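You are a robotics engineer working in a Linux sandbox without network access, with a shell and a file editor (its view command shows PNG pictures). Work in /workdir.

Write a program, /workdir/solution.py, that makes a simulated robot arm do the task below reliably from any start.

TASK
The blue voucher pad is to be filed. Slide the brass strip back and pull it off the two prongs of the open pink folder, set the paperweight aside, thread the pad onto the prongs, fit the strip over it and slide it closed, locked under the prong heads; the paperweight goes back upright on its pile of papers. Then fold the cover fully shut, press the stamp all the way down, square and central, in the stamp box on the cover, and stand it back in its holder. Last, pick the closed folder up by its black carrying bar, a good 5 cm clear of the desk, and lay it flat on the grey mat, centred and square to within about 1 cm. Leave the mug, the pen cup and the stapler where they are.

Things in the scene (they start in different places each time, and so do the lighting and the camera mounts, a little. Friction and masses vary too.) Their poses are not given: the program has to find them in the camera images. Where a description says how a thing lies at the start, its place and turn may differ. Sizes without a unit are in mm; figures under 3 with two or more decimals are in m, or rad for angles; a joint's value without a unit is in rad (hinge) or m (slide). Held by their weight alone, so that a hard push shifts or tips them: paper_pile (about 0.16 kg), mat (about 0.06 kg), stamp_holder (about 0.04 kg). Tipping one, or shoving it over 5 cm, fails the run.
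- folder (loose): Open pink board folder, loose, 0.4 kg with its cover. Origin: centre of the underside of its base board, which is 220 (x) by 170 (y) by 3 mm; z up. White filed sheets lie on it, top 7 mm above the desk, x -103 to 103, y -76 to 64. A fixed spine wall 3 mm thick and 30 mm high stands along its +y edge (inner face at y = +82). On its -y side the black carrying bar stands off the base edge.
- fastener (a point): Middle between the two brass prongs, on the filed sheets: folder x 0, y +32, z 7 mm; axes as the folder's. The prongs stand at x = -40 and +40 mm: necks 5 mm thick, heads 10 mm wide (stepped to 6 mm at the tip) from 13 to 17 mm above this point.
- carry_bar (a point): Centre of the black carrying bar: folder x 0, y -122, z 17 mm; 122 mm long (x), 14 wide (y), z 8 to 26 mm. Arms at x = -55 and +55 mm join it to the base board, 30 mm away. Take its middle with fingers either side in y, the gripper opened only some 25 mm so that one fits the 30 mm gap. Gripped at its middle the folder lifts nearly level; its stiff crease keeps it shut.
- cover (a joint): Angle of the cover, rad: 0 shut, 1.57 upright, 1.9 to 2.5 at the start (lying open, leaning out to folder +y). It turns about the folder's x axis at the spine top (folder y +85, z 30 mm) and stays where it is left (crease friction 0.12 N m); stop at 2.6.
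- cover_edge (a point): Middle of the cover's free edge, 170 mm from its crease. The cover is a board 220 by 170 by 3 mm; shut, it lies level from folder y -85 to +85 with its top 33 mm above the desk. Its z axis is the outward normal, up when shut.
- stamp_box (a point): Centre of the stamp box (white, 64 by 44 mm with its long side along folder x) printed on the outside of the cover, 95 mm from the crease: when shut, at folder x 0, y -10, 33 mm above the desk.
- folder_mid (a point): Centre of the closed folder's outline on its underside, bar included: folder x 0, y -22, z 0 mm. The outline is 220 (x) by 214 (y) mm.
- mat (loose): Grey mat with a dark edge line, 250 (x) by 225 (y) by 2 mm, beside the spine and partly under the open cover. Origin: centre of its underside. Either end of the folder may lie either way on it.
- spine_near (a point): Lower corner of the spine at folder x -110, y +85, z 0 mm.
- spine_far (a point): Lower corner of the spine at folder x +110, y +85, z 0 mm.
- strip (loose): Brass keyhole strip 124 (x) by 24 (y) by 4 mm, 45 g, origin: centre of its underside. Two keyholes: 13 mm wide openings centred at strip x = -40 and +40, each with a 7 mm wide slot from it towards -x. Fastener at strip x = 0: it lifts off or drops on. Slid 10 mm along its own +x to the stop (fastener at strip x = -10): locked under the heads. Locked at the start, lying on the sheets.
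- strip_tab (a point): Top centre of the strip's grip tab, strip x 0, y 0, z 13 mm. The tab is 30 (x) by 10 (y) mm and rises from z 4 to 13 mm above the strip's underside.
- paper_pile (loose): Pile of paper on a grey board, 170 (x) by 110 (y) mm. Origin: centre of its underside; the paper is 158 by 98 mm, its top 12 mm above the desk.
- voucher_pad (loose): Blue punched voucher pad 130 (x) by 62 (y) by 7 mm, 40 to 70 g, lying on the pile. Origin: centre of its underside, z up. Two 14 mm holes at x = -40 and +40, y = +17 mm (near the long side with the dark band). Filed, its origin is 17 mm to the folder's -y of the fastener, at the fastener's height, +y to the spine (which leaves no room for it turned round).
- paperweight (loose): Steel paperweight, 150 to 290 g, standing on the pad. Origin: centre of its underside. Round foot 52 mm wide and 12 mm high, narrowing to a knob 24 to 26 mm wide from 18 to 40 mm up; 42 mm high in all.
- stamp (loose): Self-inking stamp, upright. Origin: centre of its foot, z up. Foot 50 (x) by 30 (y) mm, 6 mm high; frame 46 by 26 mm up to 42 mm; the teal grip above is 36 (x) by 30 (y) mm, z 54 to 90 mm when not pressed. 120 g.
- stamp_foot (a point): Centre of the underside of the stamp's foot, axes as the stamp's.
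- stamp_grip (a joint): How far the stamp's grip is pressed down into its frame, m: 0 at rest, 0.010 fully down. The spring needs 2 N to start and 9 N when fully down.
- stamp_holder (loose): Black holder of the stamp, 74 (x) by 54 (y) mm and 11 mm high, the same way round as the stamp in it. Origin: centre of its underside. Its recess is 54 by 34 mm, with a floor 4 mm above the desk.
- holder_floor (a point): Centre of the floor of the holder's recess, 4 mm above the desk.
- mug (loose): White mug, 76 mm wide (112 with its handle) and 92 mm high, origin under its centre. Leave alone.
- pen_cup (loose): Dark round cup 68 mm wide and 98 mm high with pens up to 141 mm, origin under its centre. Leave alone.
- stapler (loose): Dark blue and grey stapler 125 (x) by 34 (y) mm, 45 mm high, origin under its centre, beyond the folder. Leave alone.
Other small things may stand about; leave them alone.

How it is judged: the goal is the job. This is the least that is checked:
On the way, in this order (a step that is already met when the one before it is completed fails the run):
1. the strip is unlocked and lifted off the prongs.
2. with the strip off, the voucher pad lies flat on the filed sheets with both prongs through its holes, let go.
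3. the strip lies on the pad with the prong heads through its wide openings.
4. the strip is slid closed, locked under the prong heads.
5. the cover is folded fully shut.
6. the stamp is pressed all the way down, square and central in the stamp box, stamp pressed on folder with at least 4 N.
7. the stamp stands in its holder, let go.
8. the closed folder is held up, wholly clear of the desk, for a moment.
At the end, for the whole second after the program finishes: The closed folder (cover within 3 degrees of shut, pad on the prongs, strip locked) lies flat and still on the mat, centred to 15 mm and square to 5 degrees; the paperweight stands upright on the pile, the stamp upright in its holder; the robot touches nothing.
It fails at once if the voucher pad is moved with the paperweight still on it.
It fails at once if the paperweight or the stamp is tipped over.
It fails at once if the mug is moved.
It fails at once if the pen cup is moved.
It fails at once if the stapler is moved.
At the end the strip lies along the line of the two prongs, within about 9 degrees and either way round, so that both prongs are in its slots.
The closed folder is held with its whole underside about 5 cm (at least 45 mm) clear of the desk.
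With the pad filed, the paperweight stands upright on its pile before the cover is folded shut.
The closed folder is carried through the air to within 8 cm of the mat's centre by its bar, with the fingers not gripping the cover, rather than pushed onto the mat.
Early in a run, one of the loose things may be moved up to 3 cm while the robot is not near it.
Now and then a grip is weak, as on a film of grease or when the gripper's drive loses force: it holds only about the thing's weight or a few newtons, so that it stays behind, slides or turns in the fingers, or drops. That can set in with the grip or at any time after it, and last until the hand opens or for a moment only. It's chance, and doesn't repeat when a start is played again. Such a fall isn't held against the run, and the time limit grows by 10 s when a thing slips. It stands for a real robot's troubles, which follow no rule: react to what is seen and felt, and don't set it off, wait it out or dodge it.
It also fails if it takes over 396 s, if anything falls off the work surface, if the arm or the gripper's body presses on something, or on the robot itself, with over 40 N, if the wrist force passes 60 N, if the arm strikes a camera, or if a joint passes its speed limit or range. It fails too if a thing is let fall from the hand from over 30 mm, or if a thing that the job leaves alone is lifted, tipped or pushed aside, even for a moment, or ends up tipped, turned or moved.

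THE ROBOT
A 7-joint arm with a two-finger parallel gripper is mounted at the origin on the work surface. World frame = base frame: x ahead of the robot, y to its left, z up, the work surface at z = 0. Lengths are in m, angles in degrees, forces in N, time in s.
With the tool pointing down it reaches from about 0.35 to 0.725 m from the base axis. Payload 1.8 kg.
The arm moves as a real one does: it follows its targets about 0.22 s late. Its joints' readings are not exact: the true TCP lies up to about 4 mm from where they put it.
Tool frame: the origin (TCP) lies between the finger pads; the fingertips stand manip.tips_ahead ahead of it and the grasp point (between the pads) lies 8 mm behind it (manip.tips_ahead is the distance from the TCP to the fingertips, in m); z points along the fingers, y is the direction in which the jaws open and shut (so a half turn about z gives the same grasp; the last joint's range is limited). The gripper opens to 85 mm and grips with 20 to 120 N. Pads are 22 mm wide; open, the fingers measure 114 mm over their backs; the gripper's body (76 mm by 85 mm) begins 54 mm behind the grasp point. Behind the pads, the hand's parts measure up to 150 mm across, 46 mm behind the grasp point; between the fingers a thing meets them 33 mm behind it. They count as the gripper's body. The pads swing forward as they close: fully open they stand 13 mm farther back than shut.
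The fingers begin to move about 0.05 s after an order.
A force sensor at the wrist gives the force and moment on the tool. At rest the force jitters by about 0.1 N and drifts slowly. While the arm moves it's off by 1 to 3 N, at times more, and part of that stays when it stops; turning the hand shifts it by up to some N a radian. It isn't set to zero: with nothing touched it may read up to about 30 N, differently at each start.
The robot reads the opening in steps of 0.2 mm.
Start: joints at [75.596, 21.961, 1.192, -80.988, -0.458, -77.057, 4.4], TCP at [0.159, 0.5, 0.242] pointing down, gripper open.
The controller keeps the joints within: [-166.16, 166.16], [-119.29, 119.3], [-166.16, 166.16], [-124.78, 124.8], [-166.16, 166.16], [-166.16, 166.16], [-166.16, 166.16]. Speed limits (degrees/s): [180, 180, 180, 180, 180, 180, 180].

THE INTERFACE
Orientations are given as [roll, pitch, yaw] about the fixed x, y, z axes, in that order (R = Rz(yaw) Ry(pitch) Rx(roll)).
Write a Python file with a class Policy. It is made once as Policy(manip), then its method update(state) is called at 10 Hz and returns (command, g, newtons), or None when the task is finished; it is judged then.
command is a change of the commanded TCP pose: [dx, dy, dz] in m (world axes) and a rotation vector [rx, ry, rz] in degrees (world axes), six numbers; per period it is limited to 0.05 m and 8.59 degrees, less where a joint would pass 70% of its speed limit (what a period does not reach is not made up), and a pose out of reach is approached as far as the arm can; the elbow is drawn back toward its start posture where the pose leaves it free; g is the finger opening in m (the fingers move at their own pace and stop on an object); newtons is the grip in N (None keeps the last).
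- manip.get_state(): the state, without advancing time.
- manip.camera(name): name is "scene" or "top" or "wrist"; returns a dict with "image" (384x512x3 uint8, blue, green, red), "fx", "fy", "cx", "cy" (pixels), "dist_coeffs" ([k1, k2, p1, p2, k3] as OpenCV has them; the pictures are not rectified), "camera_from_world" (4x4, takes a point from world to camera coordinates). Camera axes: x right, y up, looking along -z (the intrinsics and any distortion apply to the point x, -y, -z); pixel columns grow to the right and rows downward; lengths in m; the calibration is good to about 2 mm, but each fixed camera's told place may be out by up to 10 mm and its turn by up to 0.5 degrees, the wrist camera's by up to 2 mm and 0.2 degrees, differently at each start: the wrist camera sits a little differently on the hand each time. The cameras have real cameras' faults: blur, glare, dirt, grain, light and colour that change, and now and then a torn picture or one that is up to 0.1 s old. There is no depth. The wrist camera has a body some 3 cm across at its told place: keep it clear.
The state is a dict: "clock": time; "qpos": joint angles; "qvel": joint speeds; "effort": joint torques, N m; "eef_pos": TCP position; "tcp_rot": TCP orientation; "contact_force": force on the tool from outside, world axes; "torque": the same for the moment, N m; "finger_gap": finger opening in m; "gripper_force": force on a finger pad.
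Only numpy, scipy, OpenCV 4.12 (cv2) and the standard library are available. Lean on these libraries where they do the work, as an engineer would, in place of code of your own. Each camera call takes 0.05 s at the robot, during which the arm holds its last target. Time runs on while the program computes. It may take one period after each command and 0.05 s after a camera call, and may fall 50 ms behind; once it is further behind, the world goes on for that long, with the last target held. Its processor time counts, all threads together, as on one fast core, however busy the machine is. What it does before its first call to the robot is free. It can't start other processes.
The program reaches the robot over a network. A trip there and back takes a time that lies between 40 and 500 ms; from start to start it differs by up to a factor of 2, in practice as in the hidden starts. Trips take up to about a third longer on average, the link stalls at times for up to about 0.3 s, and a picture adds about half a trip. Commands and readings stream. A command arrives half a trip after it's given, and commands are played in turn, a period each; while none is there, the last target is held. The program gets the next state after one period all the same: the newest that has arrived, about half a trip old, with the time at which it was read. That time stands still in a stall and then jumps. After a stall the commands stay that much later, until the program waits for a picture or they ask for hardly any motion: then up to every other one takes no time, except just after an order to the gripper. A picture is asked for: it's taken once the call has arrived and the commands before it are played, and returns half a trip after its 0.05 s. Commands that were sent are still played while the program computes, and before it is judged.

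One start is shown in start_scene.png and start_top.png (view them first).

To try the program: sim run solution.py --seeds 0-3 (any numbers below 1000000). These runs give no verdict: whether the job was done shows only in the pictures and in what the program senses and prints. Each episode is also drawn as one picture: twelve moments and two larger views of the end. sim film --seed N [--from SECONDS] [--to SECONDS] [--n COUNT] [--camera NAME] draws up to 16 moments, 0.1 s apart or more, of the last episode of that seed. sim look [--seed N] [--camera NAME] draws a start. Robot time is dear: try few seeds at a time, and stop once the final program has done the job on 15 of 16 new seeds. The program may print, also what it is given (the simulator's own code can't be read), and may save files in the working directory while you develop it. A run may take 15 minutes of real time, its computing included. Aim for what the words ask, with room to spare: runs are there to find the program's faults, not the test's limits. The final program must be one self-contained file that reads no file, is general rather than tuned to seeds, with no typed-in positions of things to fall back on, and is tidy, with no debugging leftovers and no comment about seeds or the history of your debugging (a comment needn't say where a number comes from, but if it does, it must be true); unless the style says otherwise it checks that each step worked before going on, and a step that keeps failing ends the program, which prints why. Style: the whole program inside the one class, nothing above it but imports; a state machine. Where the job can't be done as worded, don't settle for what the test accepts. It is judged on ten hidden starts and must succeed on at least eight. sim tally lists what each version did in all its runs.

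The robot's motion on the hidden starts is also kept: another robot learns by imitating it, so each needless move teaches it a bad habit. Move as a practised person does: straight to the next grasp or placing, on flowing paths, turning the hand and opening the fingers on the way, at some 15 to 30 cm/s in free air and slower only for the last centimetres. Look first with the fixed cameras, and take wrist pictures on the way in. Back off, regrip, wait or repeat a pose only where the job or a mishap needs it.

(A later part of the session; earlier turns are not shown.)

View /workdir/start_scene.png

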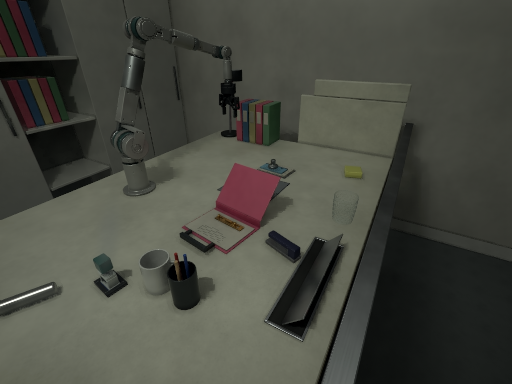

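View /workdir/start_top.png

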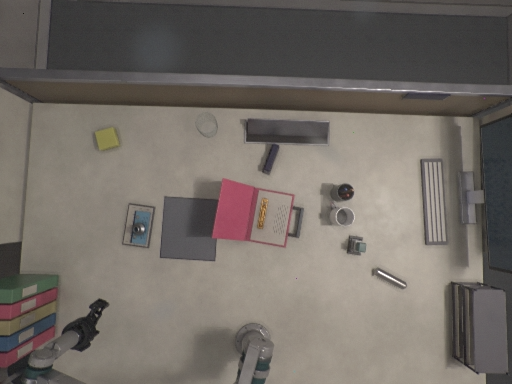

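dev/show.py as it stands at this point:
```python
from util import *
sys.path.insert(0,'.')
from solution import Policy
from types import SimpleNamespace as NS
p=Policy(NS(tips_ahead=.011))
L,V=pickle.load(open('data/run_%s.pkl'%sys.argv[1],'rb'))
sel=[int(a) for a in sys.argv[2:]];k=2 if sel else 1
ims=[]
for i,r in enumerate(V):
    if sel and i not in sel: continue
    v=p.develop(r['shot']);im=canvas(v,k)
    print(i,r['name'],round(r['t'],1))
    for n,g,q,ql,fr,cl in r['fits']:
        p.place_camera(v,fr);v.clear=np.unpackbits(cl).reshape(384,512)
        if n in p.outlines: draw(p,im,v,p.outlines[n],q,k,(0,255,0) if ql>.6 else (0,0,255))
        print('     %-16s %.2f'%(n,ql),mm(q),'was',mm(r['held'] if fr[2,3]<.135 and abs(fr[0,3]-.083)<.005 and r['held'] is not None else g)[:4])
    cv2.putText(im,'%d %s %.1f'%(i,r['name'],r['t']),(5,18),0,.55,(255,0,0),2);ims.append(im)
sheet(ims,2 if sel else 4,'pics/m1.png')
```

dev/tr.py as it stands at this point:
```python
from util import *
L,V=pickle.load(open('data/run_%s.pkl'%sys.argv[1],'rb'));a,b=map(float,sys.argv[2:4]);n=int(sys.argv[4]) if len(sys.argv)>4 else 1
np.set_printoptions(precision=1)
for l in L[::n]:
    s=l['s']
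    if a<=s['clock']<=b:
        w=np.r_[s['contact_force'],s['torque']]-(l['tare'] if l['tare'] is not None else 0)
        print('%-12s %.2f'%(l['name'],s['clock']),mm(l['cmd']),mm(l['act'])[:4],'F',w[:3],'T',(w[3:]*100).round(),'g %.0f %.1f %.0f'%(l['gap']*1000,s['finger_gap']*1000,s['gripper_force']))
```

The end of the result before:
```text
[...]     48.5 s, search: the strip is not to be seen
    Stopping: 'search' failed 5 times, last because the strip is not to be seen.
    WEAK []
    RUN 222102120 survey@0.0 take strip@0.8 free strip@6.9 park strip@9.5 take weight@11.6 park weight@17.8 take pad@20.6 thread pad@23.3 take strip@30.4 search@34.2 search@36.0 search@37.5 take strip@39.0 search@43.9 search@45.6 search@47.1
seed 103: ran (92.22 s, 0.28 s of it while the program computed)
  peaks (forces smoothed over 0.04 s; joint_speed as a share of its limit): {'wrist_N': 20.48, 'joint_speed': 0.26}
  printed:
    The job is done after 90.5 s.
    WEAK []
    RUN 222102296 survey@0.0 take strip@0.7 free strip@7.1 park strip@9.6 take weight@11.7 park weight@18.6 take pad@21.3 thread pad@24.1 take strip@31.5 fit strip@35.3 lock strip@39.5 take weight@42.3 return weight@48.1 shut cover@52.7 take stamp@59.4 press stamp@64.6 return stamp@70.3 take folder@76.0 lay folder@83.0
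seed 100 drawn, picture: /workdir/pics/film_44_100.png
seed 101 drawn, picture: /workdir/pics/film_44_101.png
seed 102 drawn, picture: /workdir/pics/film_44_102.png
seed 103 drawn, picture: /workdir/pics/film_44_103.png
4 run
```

```bash
cd /workdir && python3 dev/show.py 222102120 | cut -c1-130; python3 dev/show.py 222102120 2 3 5 6 9 14 >/dev/null;  python3 dev/tr.py 222102120 9 13 2| cut -c1-150
```

View /workdir/pics/m1.png

```text
0 survey 0.0
     fingers          1.00 [ 1.03 -0.12 -2.14  0.    0.    0.  ] was [0. 0. 0. 0.]
1 survey 0.3
     open folder      1.00 [549.17  27.66   0.    12.55   0.     0.  ] was [548.4   28.33   0.    10.42]
     pad              0.91 [457.77 527.32  12.    18.11   0.     0.  ] was [458.37 527.68  12.    15.  ]
     pile             0.69 [464.22 525.44   0.    12.62   0.     0.  ] was [466.77 527.32   0.    12.38]
2 take strip 4.2
     open folder      0.96 [535.16  22.22  -0.53  12.48   0.     0.  ] was [537.17  23.66   0.    12.55]
     strip            1.00 [537.72  55.89   6.47  12.4    0.     0.  ] was [538.25  55.47   6.47  12.48]
3 free strip 9.0
     strip            1.00 [ -3.12   0.05 -16.98   0.01   0.18   0.12] was [ -3.73   0.   -16.98   0.  ]
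     open folder      1.00 [535.36  22.1   -0.37  12.55   0.     0.  ] was [535.16  22.22  -0.53  12.48]
4 take weight 15.1
     pad              0.86 [446.53 518.37  11.5   17.76   0.     0.  ] was [445.77 519.32  12.    18.11]
     pile             0.86 [455.   518.01   0.38  12.26   0.     0.  ] was [454.96 518.45  -0.5   12.28]
     weight           0.45 [427.98 516.54  19.16  17.76   0.     0.  ] was [428.53 516.37  19.16  17.76]
5 thread pad 27.0
     pad              0.93 [-3.94 -0.11 -9.37  0.02  0.56  0.  ] was [-4.78  0.   -8.13  0.  ]
     open folder      1.00 [535.44  22.12  -0.54  12.56   0.     0.  ] was [535.36  22.1   -0.37  12.55]
6 take strip 31.9
     open folder      0.65 [537.06  15.68  -2.12  12.3    0.     0.  ] was [535.44  18.12  -0.54  12.56]
     strip            0.29 [551.29 -48.34   4.88  12.79   0.     0.  ] was [551.2  -50.01   4.88  12.3 ]
7 take strip 32.5
     open folder      0.75 [537.07  14.91  -0.65  12.32   0.     0.  ] was [537.06  15.68  -2.12  12.3 ]
     strip            0.29 [551.56 -49.05   6.35  12.92   0.     0.  ] was [551.23 -50.78   6.35  12.32]
8 take strip 33.1
     open folder      0.75 [537.01  14.86  -0.63  12.33   0.     0.  ] was [537.07  14.91  -0.65  12.32]
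     strip            0.27 [551.67 -49.24   6.37  13.79   0.     0.  ] was [551.18 -50.83   6.37  12.33]
9 search 35.6
     strip            0.47 [595.03 -30.73  11.64 -76.93   0.     0.  ] was [596.91 -30.85  10.   -75.  ]
10 search 37.1
     strip            0.50 [595.54 -30.43  12.53 -76.91   0.     0.  ] was [597.44 -31.06  10.   -75.  ]
11 search 38.6
     strip            0.53 [595.56 -30.21  13.93 -76.89   0.     0.  ] was [597.31 -31.03  10.   -75.  ]
12 take strip 41.5
     open folder      0.48 [545.23 -19.4    0.06  12.6    0.     0.  ] was [545.01 -17.14  -0.63  12.33]
13 take strip 42.2
     open folder      0.48 [545.42 -20.1    0.1   12.62   0.     0.  ] was [545.01 -17.14  -0.63  12.33]
14 take strip 42.8
     open folder      0.44 [545.37 -19.88   0.13  12.63   0.     0.  ] was [545.01 -17.14  -0.63  12.33]
15 search 45.3
     strip            0.36 [505.38 -40.92   9.78 102.73   0.     0.  ] was [504.37 -41.15  10.   105.  ]
16 search 46.7
     strip            0.37 [505.11 -41.01   9.87 -76.16   0.     0.  ] was [504.52 -41.16  10.   -75.  ]
17 search 48.2
     strip            0.37 [505.56 -40.92   9.74 -77.53   0.     0.  ] was [504.39 -41.18  10.   -75.  ]
18 search 48.5
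park strip   9.67 [534.2  44.3  51.7  12.5  -0.3  -0.1] [532.4  53.9  52.2  12.4] F [ 0.1 -0.2 -0.4] T [ 1. -1. -1.] g 0 8.5 42
park strip   9.84 [539.9  17.4  51.7  12.5  -0.3  -0.1] [532.5  53.9  52.2  12.4] F [ 0. -0.  0.] T [ 1. -0.  0.] g 0 8.5 42
park strip   10.06 [546.2 -11.7  51.5  12.5  -0.2  -0.1] [533.1  52.8  52.3  12.5] F [-0.3  1.9 -0.3] T [14.  1.  0.] g 0 8.5 42
park strip   10.25 [550.3 -30.7  45.5  12.5  -0.2  -0.1] [538.   32.7  54.6  12.5] F [0.  0.4 0.9] T [ 3. -0. -0.] g 0 8.5 42
park strip   10.46 [550.7 -32.9  34.1  12.5  -0.2  -0.1] [542.5   8.6  53.5  12.4] F [0.1 0.5 0. ] T [ 2.  1. -0.] g 0 8.5 42
park strip   10.67 [550.7 -32.9  25.9  12.5  -0.2  -0.1] [547.9 -16.5  50.8  12.5] F [-0.2 -0.   0.1] T [-1. -2. -0.] g 0 8.5 42
park strip   10.86 [550.7 -32.9  24.1  12.5  -0.2  -0.1] [549.9 -32.3  43.1  12.2] F [ 0.1 -0.   0.3] T [ 1. -0.  0.] g 0 8.5 42
park strip   11.06 [550.7 -32.9  24.1  12.5  -0.2  -0.1] [553.5 -32.5  34.4  12.5] F [0.3 0.3 0.8] T [ 1. -2. -0.] g 0 8.5 42
park strip   11.26 [550.7 -32.9  24.1  12.5  -0.2  -0.1] [552.  -32.5  27.4  12.5] F [-0.   0.2 -0.3] T [ 2. -0. -0.] g 24 8.5 42
park strip   11.44 [550.7 -32.9  24.1  12.5  -0.2  -0.1] [551.5 -32.8  25.4  12.6] F [0.3 0.  0.1] T [ 1. -0.  0.] g 24 8.5 42
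take weight  11.63 [550.7 -32.9  25.7  12.5  -0.2  -0.1] [551.4 -33.   25.   12.6] F [-0.2  0.3  0.5] T [ 2. -1. -0.] g 24 18.1 0
take weight  11.73 [550.7 -32.8  40.7  12.5  -0.2  -0.1] [551.3 -33.1  24.8  12.5] F [-0.   0.3  0.9] T [ 2.  0. -0.] g 24 24.1 0
take weight  12.07 [549.2 -23.8  67.3  12.6  -0.2  -0.1] [551.  -33.1  24.5  12.5] F [0.  0.2 0.5] T [ 0. -1. -1.] g 24 24.1 0
take weight  12.27 [543.4  11.6  90.2  13.   -0.2  -0.1] [550.8 -33.1  24.5  12.5] F [ 0.  -0.   0.5] T [ 1. -1. -0.] g 46 24.1 0
take weight  12.43 [535.6  58.4 110.9  13.4  -0.2  -0.1] [547.7 -32.9  30.5  12.5] F [-0.2  0.1 -0.8] T [ 1.  3. -1.] g 46 24.1 0
take weight  12.67 [527.8 105.5 131.5  13.9  -0.1  -0.1] [549.1 -28.7  58.4  12.4] F [ 0.  -0.8  1. ] T [-3. -0. -1.] g 46 36.0 0
take weight  12.88 [519.9 152.6 151.8  14.4  -0.1  -0.1] [545.6   1.5  83.6  12.7] F [0.  0.1 1.4] T [-1. -1.  0.] g 46 46.0 0
```

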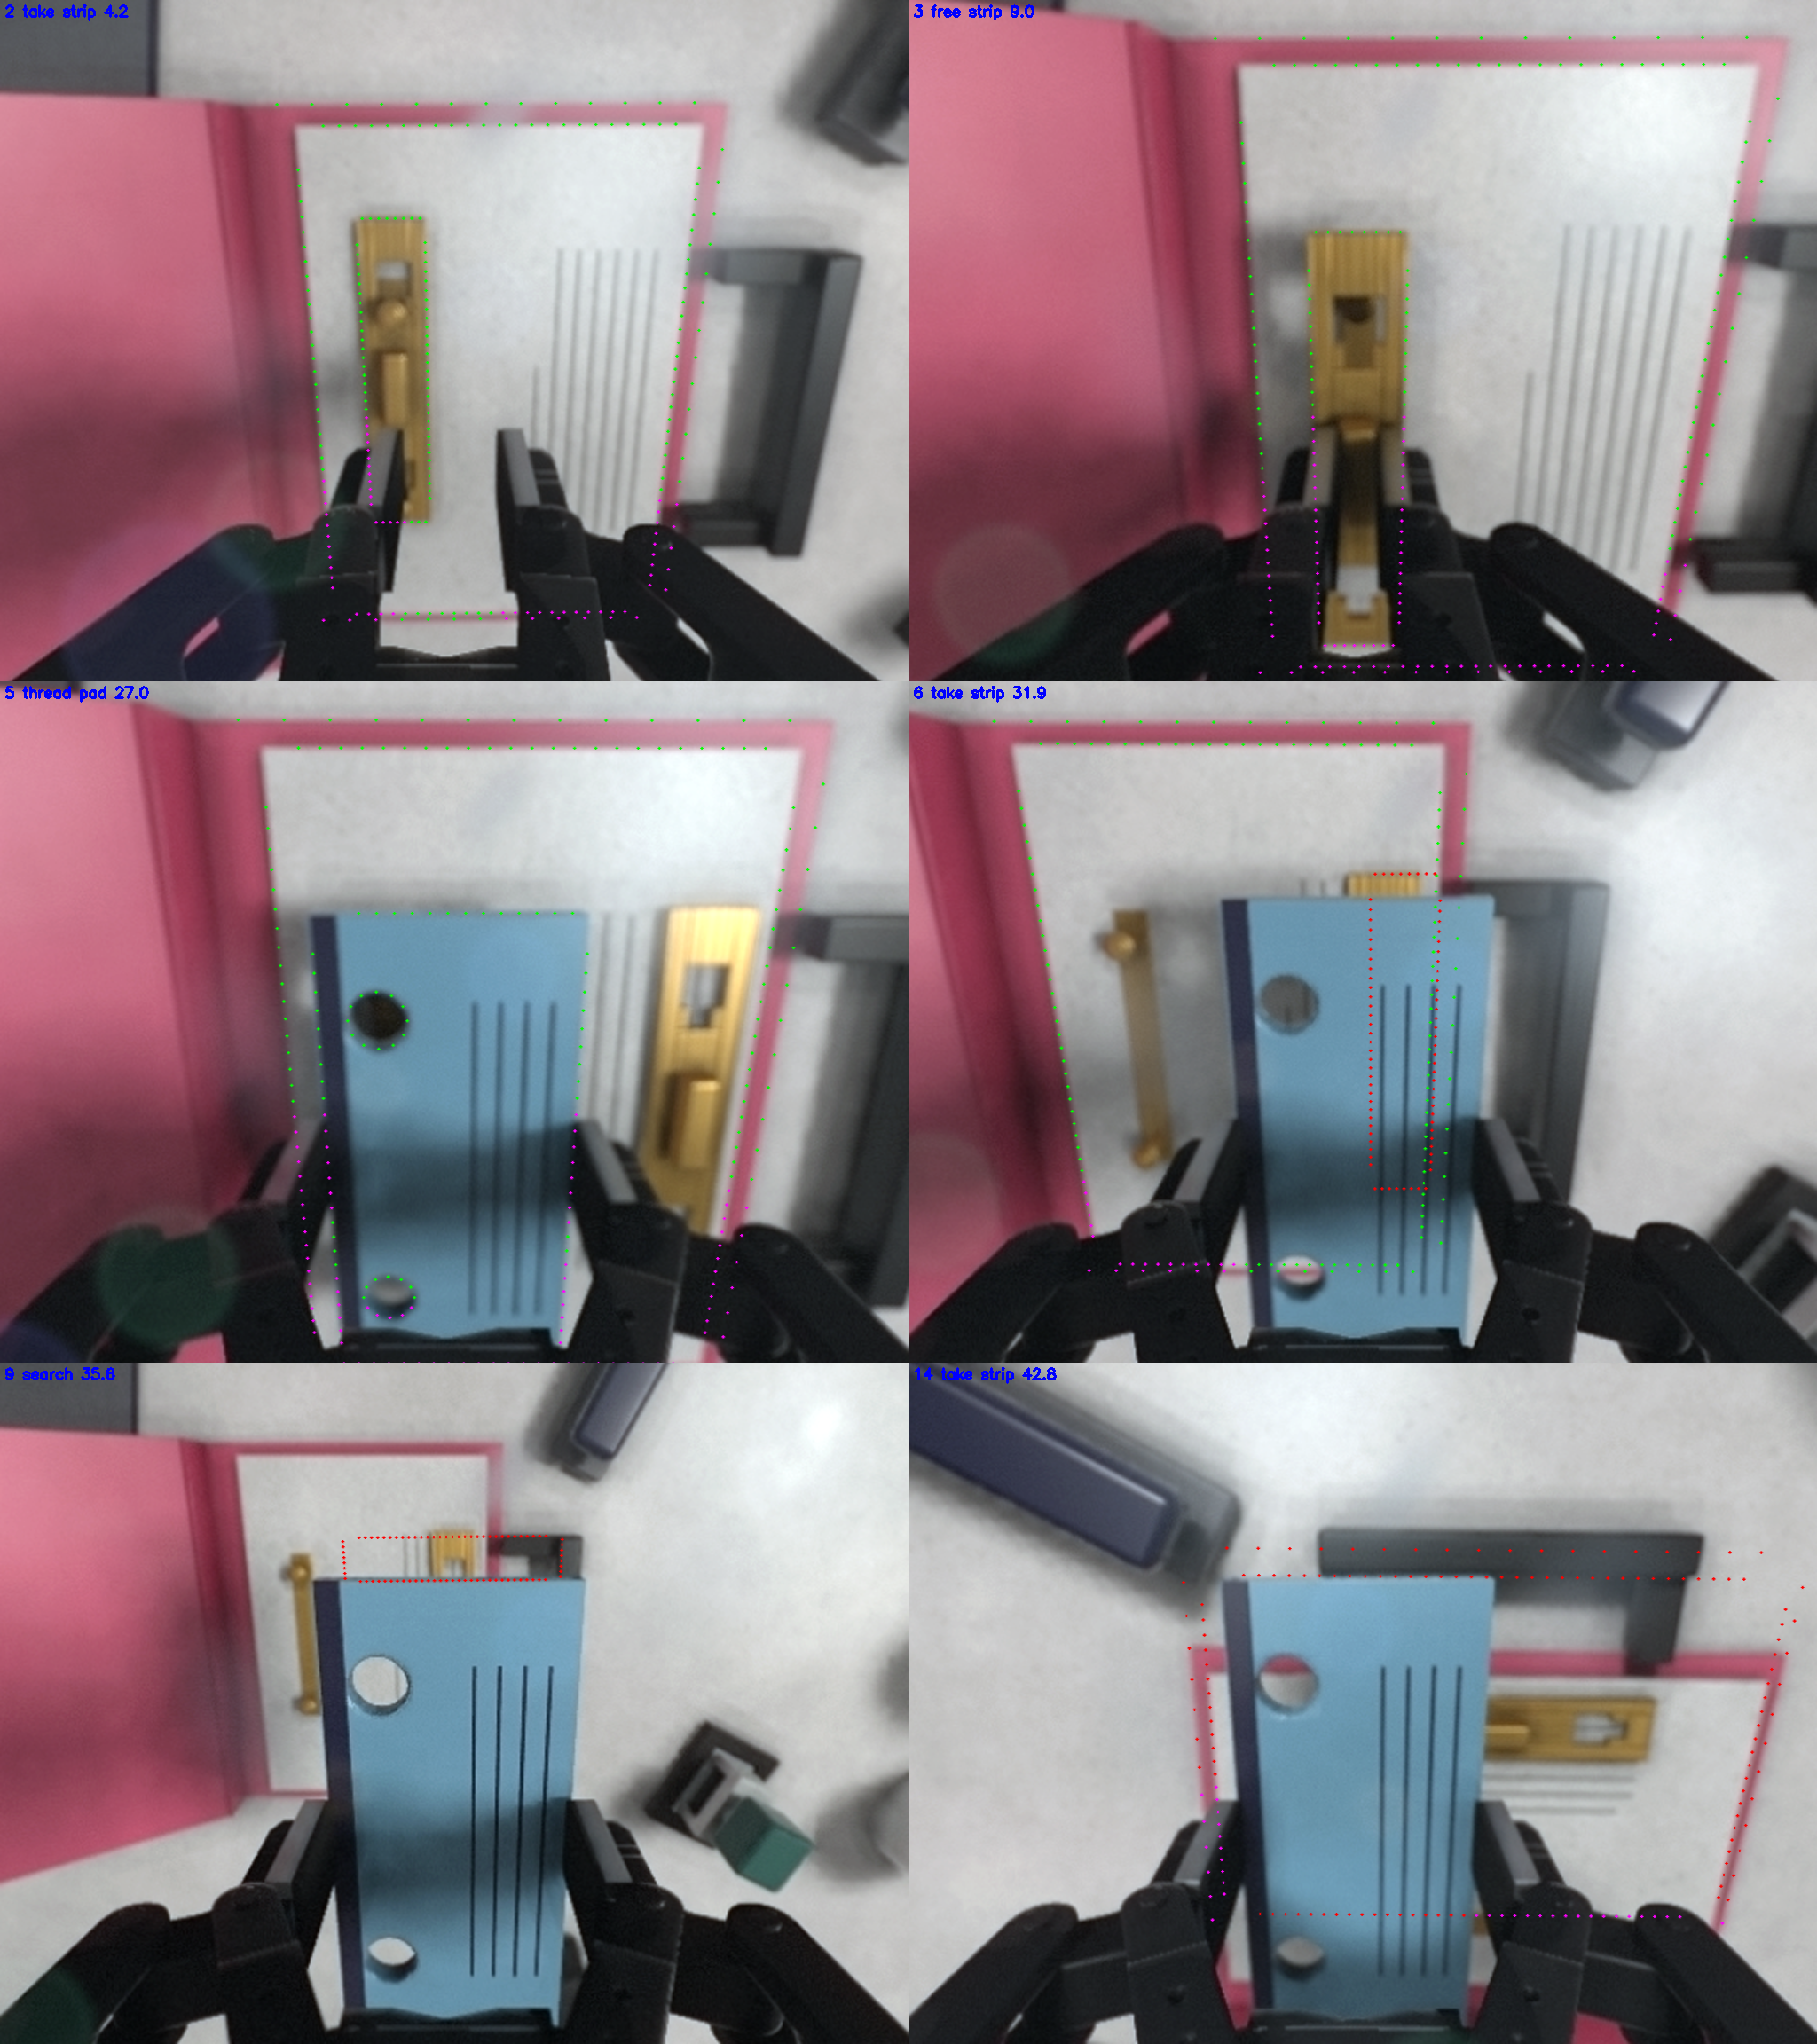

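```bash
cd /workdir && python3 dev/tr.py 222102097 37.5 42 1| cut -c1-150; python3 dev/show.py 222102097 7 8 9 10 11 12| cut -c1-130; python3 dev/tr.py 222102097 63.5 66 2| cut -c1-150;
```

View /workdir/pics/m1.png

```text
fit strip    37.51 [543.1 -21.3  52.8  22.5  -0.   -0.1] [573.  -84.9  51.4  22.7] F [-0.8 -0.9 -0.1] T [ 4.  0. -1.] g 0 8.5 42
fit strip    37.53 [543.  -21.2  52.8  22.5  -0.   -0.1] [571.4 -81.9  51.7  22.7] F [-1.8 -0.7  0.1] T [ 3. -1. -0.] g 0 8.5 42
fit strip    37.70 [543.  -21.2  52.8  22.5  -0.   -0.1] [561.4 -61.   52.8  22.7] F [ 0.4 -0.2 -1. ] T [ 1.  1. -0.] g 0 8.5 42
fit strip    37.78 [543.  -21.2  52.8  22.5  -0.   -0.1] [556.5 -49.9  52.9  22.7] F [-0.3 -0.2 -0.8] T [ 2.  3. -3.] g 0 8.5 42
fit strip    37.90 [543.  -21.2  52.8  22.5  -0.   -0.1] [550.1 -34.8  53.   22.8] F [-0.5 -0.5 -0.6] T [ 1.  2. -2.] g 0 8.5 42
fit strip    37.98 [543.  -21.3  52.5  22.5  -0.   -0.1] [543.1 -21.8  52.9  22.5] F [ 0.1  1.5 -0.2] T [15.  2. -1.] g 0 8.5 42
fit strip    38.63 [543.  -21.4  49.7  22.6  -0.   -0.1] [543.1 -21.7  52.9  22.5] F [-0.   0.1  0.3] T [ 0. -1.  0.] g 0 8.5 42
fit strip    38.72 [542.9 -21.6  46.2  22.6  -0.   -0.1] [543.1 -21.6  52.8  22.5] F [ 0.1 -0.   0.3] T [ 1. -1.  0.] g 0 8.5 42
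fit strip    38.79 [542.9 -21.6  44.2  22.7  -0.   -0.1] [543.1 -21.5  52.9  22.5] F [ 0.1 -0.1  0.1] T [ 1. -1.  0.] g 0 8.5 42
fit strip    38.91 [542.9 -21.6  43.3  22.7  -0.   -0.1] [543.1 -21.5  52.9  22.5] F [-0.  -0.1  0.1] T [ 0. -2. -0.] g 0 8.5 42
fit strip    39.04 [542.9 -21.6  43.2  22.7  -0.   -0.1] [543.1 -21.4  52.8  22.5] F [-0.2 -0.3  0.3] T [ 1. -0. -1.] g 0 8.5 42
fit strip    39.10 [542.9 -21.6  43.2  22.7  -0.   -0.1] [543.3 -21.4  52.7  22.5] F [-0.5 -0.4  0.2] T [ 2. -1. -1.] g 0 8.5 42
fit strip    39.24 [542.9 -21.6  43.2  22.7  -0.   -0.1] [543.8 -21.4  51.8  22.6] F [ 0.3 -0.5  0.4] T [ 1. -0. -1.] g 0 8.5 42
fit strip    39.33 [542.9 -21.6  43.2  22.7  -0.   -0.1] [543.7 -21.4  49.4  22.6] F [ 0.4 -0.4  0.1] T [ 1.  1. -2.] g 0 9.8 4
fit strip    39.44 [542.9 -21.6  40.7  22.7  -0.   -0.1] [543.3 -21.3  46.4  22.6] F [ 0.5 -0.4  0.1] T [ 1.  1. -1.] g 0 7.8 42
fit strip    39.55 [542.9 -21.6  38.8  22.7  -0.   -0.1] [543.1 -21.6  44.8  22.7] F [ 0.1 -0.1  0.4] T [ 1. -2.  0.] g 0 7.8 42
fit strip    39.66 [542.9 -21.6  37.9  22.7  -0.   -0.1] [543.  -21.6  43.9  22.6] F [0.2 0.  0.2] T [ 1. -1.  1.] g 0 7.8 42
fit strip    39.71 [542.9 -21.6  37.7  22.7  -0.   -0.1] [543.  -21.7  43.7  22.6] F [0.2 0.1 0.2] T [0. 0. 1.] g 0 7.8 42
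fit strip    39.83 [542.9 -21.6  37.4  22.7  -0.   -0.1] [543.  -21.8  43.4  22.6] F [0.3 0.  0.4] T [ 0. -2.  0.] g 0 7.8 42
fit strip    39.95 [542.9 -21.6  37.1  22.7  -0.   -0.1] [543.1 -21.9  43.1  22.6] F [ 0.1 -0.1  0.4] T [ 0. -2.  1.] g 0 7.8 42
fit strip    40.05 [542.9 -21.6  35.6  22.7  -0.   -0.1] [543.  -21.9  41.6  22.6] F [ 0.3 -0.3  0.3] T [ 1. -0. -1.] g 0 7.8 42
fit strip    40.16 [542.9 -21.6  33.9  22.7  -0.   -0.1] [542.9 -21.7  39.9  22.6] F [ 0.1 -0.1 -0. ] T [ 2.  0. -2.] g 0 7.8 42
fit strip    40.25 [542.9 -21.6  33.2  22.7  -0.   -0.1] [542.9 -21.6  38.8  22.7] F [-0.1 -0.2  0.2] T [ 1. -1. -0.] g 0 7.8 42
fit strip    40.34 [542.9 -21.6  31.2  22.7  -0.   -0.1] [542.9 -21.6  38.2  22.7] F [ 0.  -0.1  0. ] T [ 1. -1.  0.] g 0 7.8 42
fit strip    40.44 [542.9 -21.6  31.2  22.7  -0.   -0.1] [542.9 -21.6  37.8  22.7] F [ 0.  -0.2 -0.2] T [ 0. -1.  0.] g 0 7.8 42
fit strip    40.54 [542.9 -21.6  31.2  22.7  -0.   -0.1] [543.  -21.6  37.3  22.7] F [-0.3  0.2  0.3] T [ 0. -2.  2.] g 0 7.8 42
fit strip    40.63 [542.9 -21.6  31.2  22.7  -0.   -0.1] [543.  -21.6  36.5  22.7] F [-0.2  0.   1. ] T [ 0. -1. -0.] g 0 7.8 42
fit strip    40.75 [542.9 -21.6  31.5  22.7  -0.   -0.1] [543.1 -21.7  35.4  22.7] F [-0.4  0.   4. ] T [ 5. 18. -1.] g 0 7.8 42
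fit strip    40.85 [542.9 -21.6  34.5  22.7  -0.   -0.1] [543.6 -21.9  35.3  22.7] F [-1.5  0.5  9.2] T [13. 35. -0.] g 0 7.8 43
fit strip    40.95 [542.9 -21.6  40.2  22.7  -0.   -0.1] [544.1 -22.1  35.2  22.6] F [-2.2  0.7 13.4] T [19. 54. -1.] g 0 7.8 43
fit strip    41.03 [542.9 -21.6  46.2  22.7  -0.   -0.1] [544.4 -22.3  35.2  22.6] F [-2.2  0.8 14.7] T [19. 58.  0.] g 0 7.8 44
fit strip    41.14 [542.9 -21.6  51.1  22.7  -0.   -0.1] [544.6 -22.3  35.2  22.5] F [-2.7  0.9 15.6] T [20. 61. -1.] g 0 7.8 44
fit strip    41.21 [542.9 -21.6  52.7  22.7  -0.   -0.1] [544.6 -22.4  35.2  22.5] F [-2.5  1.  15.9] T [19. 60. -1.] g 0 7.8 44
fit strip    41.31 [542.9 -21.6  52.8  22.7  -0.   -0.1] [544.6 -22.4  35.2  22.5] F [-2.5  0.9 15.5] T [20. 60. -0.] g 0 7.8 44
fit strip    41.42 [542.9 -21.6  52.8  22.7  -0.   -0.1] [544.6 -22.4  35.2  22.5] F [-0.8  1.  14.6] T [20. 30. -1.] g 0 7.8 44
fit strip    41.50 [542.9 -21.6  52.8  22.7  -0.   -0.1] [544.6 -22.3  35.3  22.5] F [0.3 0.1 6.9] T [ 6.  0. -0.] g 0 7.8 43
fit strip    41.63 [542.9 -21.6  52.8  22.7  -0.   -0.1] [539.6 -21.7  37.5  22.6] F [ 0.6 -0.3 -1.6] T [-1.  1. -1.] g 0 7.8 42
fit strip    41.74 [542.9 -21.5  52.4  22.6  -0.   -0.1] [542.6 -21.9  52.5  22.5] F [-0.7 -0.3 -0.3] T [1. 5. 1.] g 0 7.8 41
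7 fit strip 38.0
     strip            1.00 [ -2.68   0.07 -17.15   0.01   0.01   0.07] was [ -2.89   0.   -17.14   0.  ]
     open folder      1.00 [552.71 -52.09  -0.07  22.67   0.     0.  ] was [552.61 -51.9   -0.07  22.49]
8 fit strip 41.7
     strip            1.00 [ -2.16   0.06 -17.16   0.01   0.02   0.07] was [ -2.68   0.07 -17.15   0.01]
     open folder      0.56 [555.82 -49.81  -0.07  21.51   0.     0.  ] was [556.71 -48.09  -0.07  22.67]
9 fit strip 45.4
     strip            0.91 [ -2.12   0.03 -17.18   0.01   0.04   0.07] was [ -2.16   0.06 -17.16   0.01]
     open folder      0.56 [558.06 -48.83  -0.07  20.65   0.     0.  ] was [555.82 -49.81  -0.07  21.51]
10 take strip 51.0
     open folder      0.97 [562.05 -47.26  -0.34  21.2    0.     0.  ] was [562.06 -48.83  -0.07  20.65]
     strip            0.85 [545.55 -16.62  11.91  20.91   0.     0.  ] was [543.88 -16.88  11.91  21.2 ]
     strip            0.85 [545.55 -16.62  11.91  20.9    0.     0.  ] was [545.55 -16.62  11.91  20.91]
     strip            0.85 [545.55 -16.62  11.91  20.9    0.     0.  ] was [545.55 -16.62  11.91  20.9 ]
     pad              0.56 [555.68 -33.31   6.65  21.37   0.     0.  ] was [555.54 -35.09   4.91  21.37]
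11 lock strip 57.0
     strip            0.83 [ -3.11   0.01 -17.97  -0.     0.16   0.43] was [ -4.09   0.   -17.98   0.  ]
     open folder      0.60 [562.63 -47.75  -0.34  21.22   0.     0.  ] was [562.05 -47.26  -0.34  21.2 ]
12 take weight 61.1
     weight           0.55 [320.65 386.1    1.02   8.84   0.09   0.25] was [321.51 385.03   1.02   8.84]
take weight  63.60 [320.7 386.   33.   11.6   0.1   0.2] [320.9 385.9  33.6  11.7] F [0.6 0.4 0.2] T [2. 1. 2.] g 0 46.0 0
take weight  63.79 [320.7 386.   33.   11.6   0.1   0.2] [320.7 385.8  33.1  11.7] F [0.2 0.2 0.6] T [ 0. -0.  1.] g 0 42.5 0
take weight  64.00 [320.7 386.   33.   11.6   0.1   0.2] [320.8 385.5  33.2  11.8] F [0.6 0.2 2.2] T [-3. -4.  2.] g 0 23.9 30
return weight 64.13 [320.7 386.   34.7  11.6   0.1   0.2] [320.8 385.6  33.1  11.8] F [0.4 1.1 3.4] T [-2. -3.  3.] g 0 23.9 30
return weight 64.34 [320.7 386.   48.1  11.6   0.1   0.2] [320.8 385.6  32.7  12. ] F [0.3 0.6 3.3] T [-2. -4.  3.] g 0 24.4 17
return weight 64.57 [325.2 386.8  64.9  11.6   0.1   0.2] [320.8 385.6  32.6  12.1] F [0.4 0.3 2.5] T [-3. -6.  2.] g 0 24.4 17
return weight 64.80 [348.  391.4  69.4  11.6   0.1   0.2] [320.2 384.9  33.4  11.7] F [ 0.7  0.3 -0.8] T [ 2. -7.  1.] g 0 24.4 16
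return weight 65.00 [377.4 397.2  69.5  11.6   0.1   0.2] [320.  384.6  45.8  11.7] F [ 0.1  0.  -0.3] T [-2. -2.  1.] g 0 24.3 14
return weight 65.07 [406.8 403.   69.5  11.6   0.1   0.2] [320.6 384.7  52.1  11.6] F [-2.3 -0.9  5.5] T [-22.  15.   1.] g 0 21.2 4
return weight 65.39 [406.8 403.   69.5  11.6   0.1   0.2] [346.2 391.3  70.6  11.6] F [0.9 1.2 0.4] T [1. 1. 2.] g 46 0.0 0
return weight 65.59 [406.8 403.   70.   11.6   0.1   0.2] [366.  391.9  70.9  11.4] F [-0.6 -1.3  1.2] T [-14.   2.   3.] g 46 0.0 0
return weight 65.78 [406.8 403.   84.5  11.6   0.1   0.2] [385.6 400.7  70.2  11.8] F [-0.5  0.9  0.4] T [4. 1. 2.] g 46 2.4 0
return weight 65.98 [406.8 403.   98.9  11.6   0.1   0.2] [406.7 399.6  70.   11.6] F [ 2.5 -0.6  0.5] T [-11.  -9.   2.] g 46 32.0 0
```

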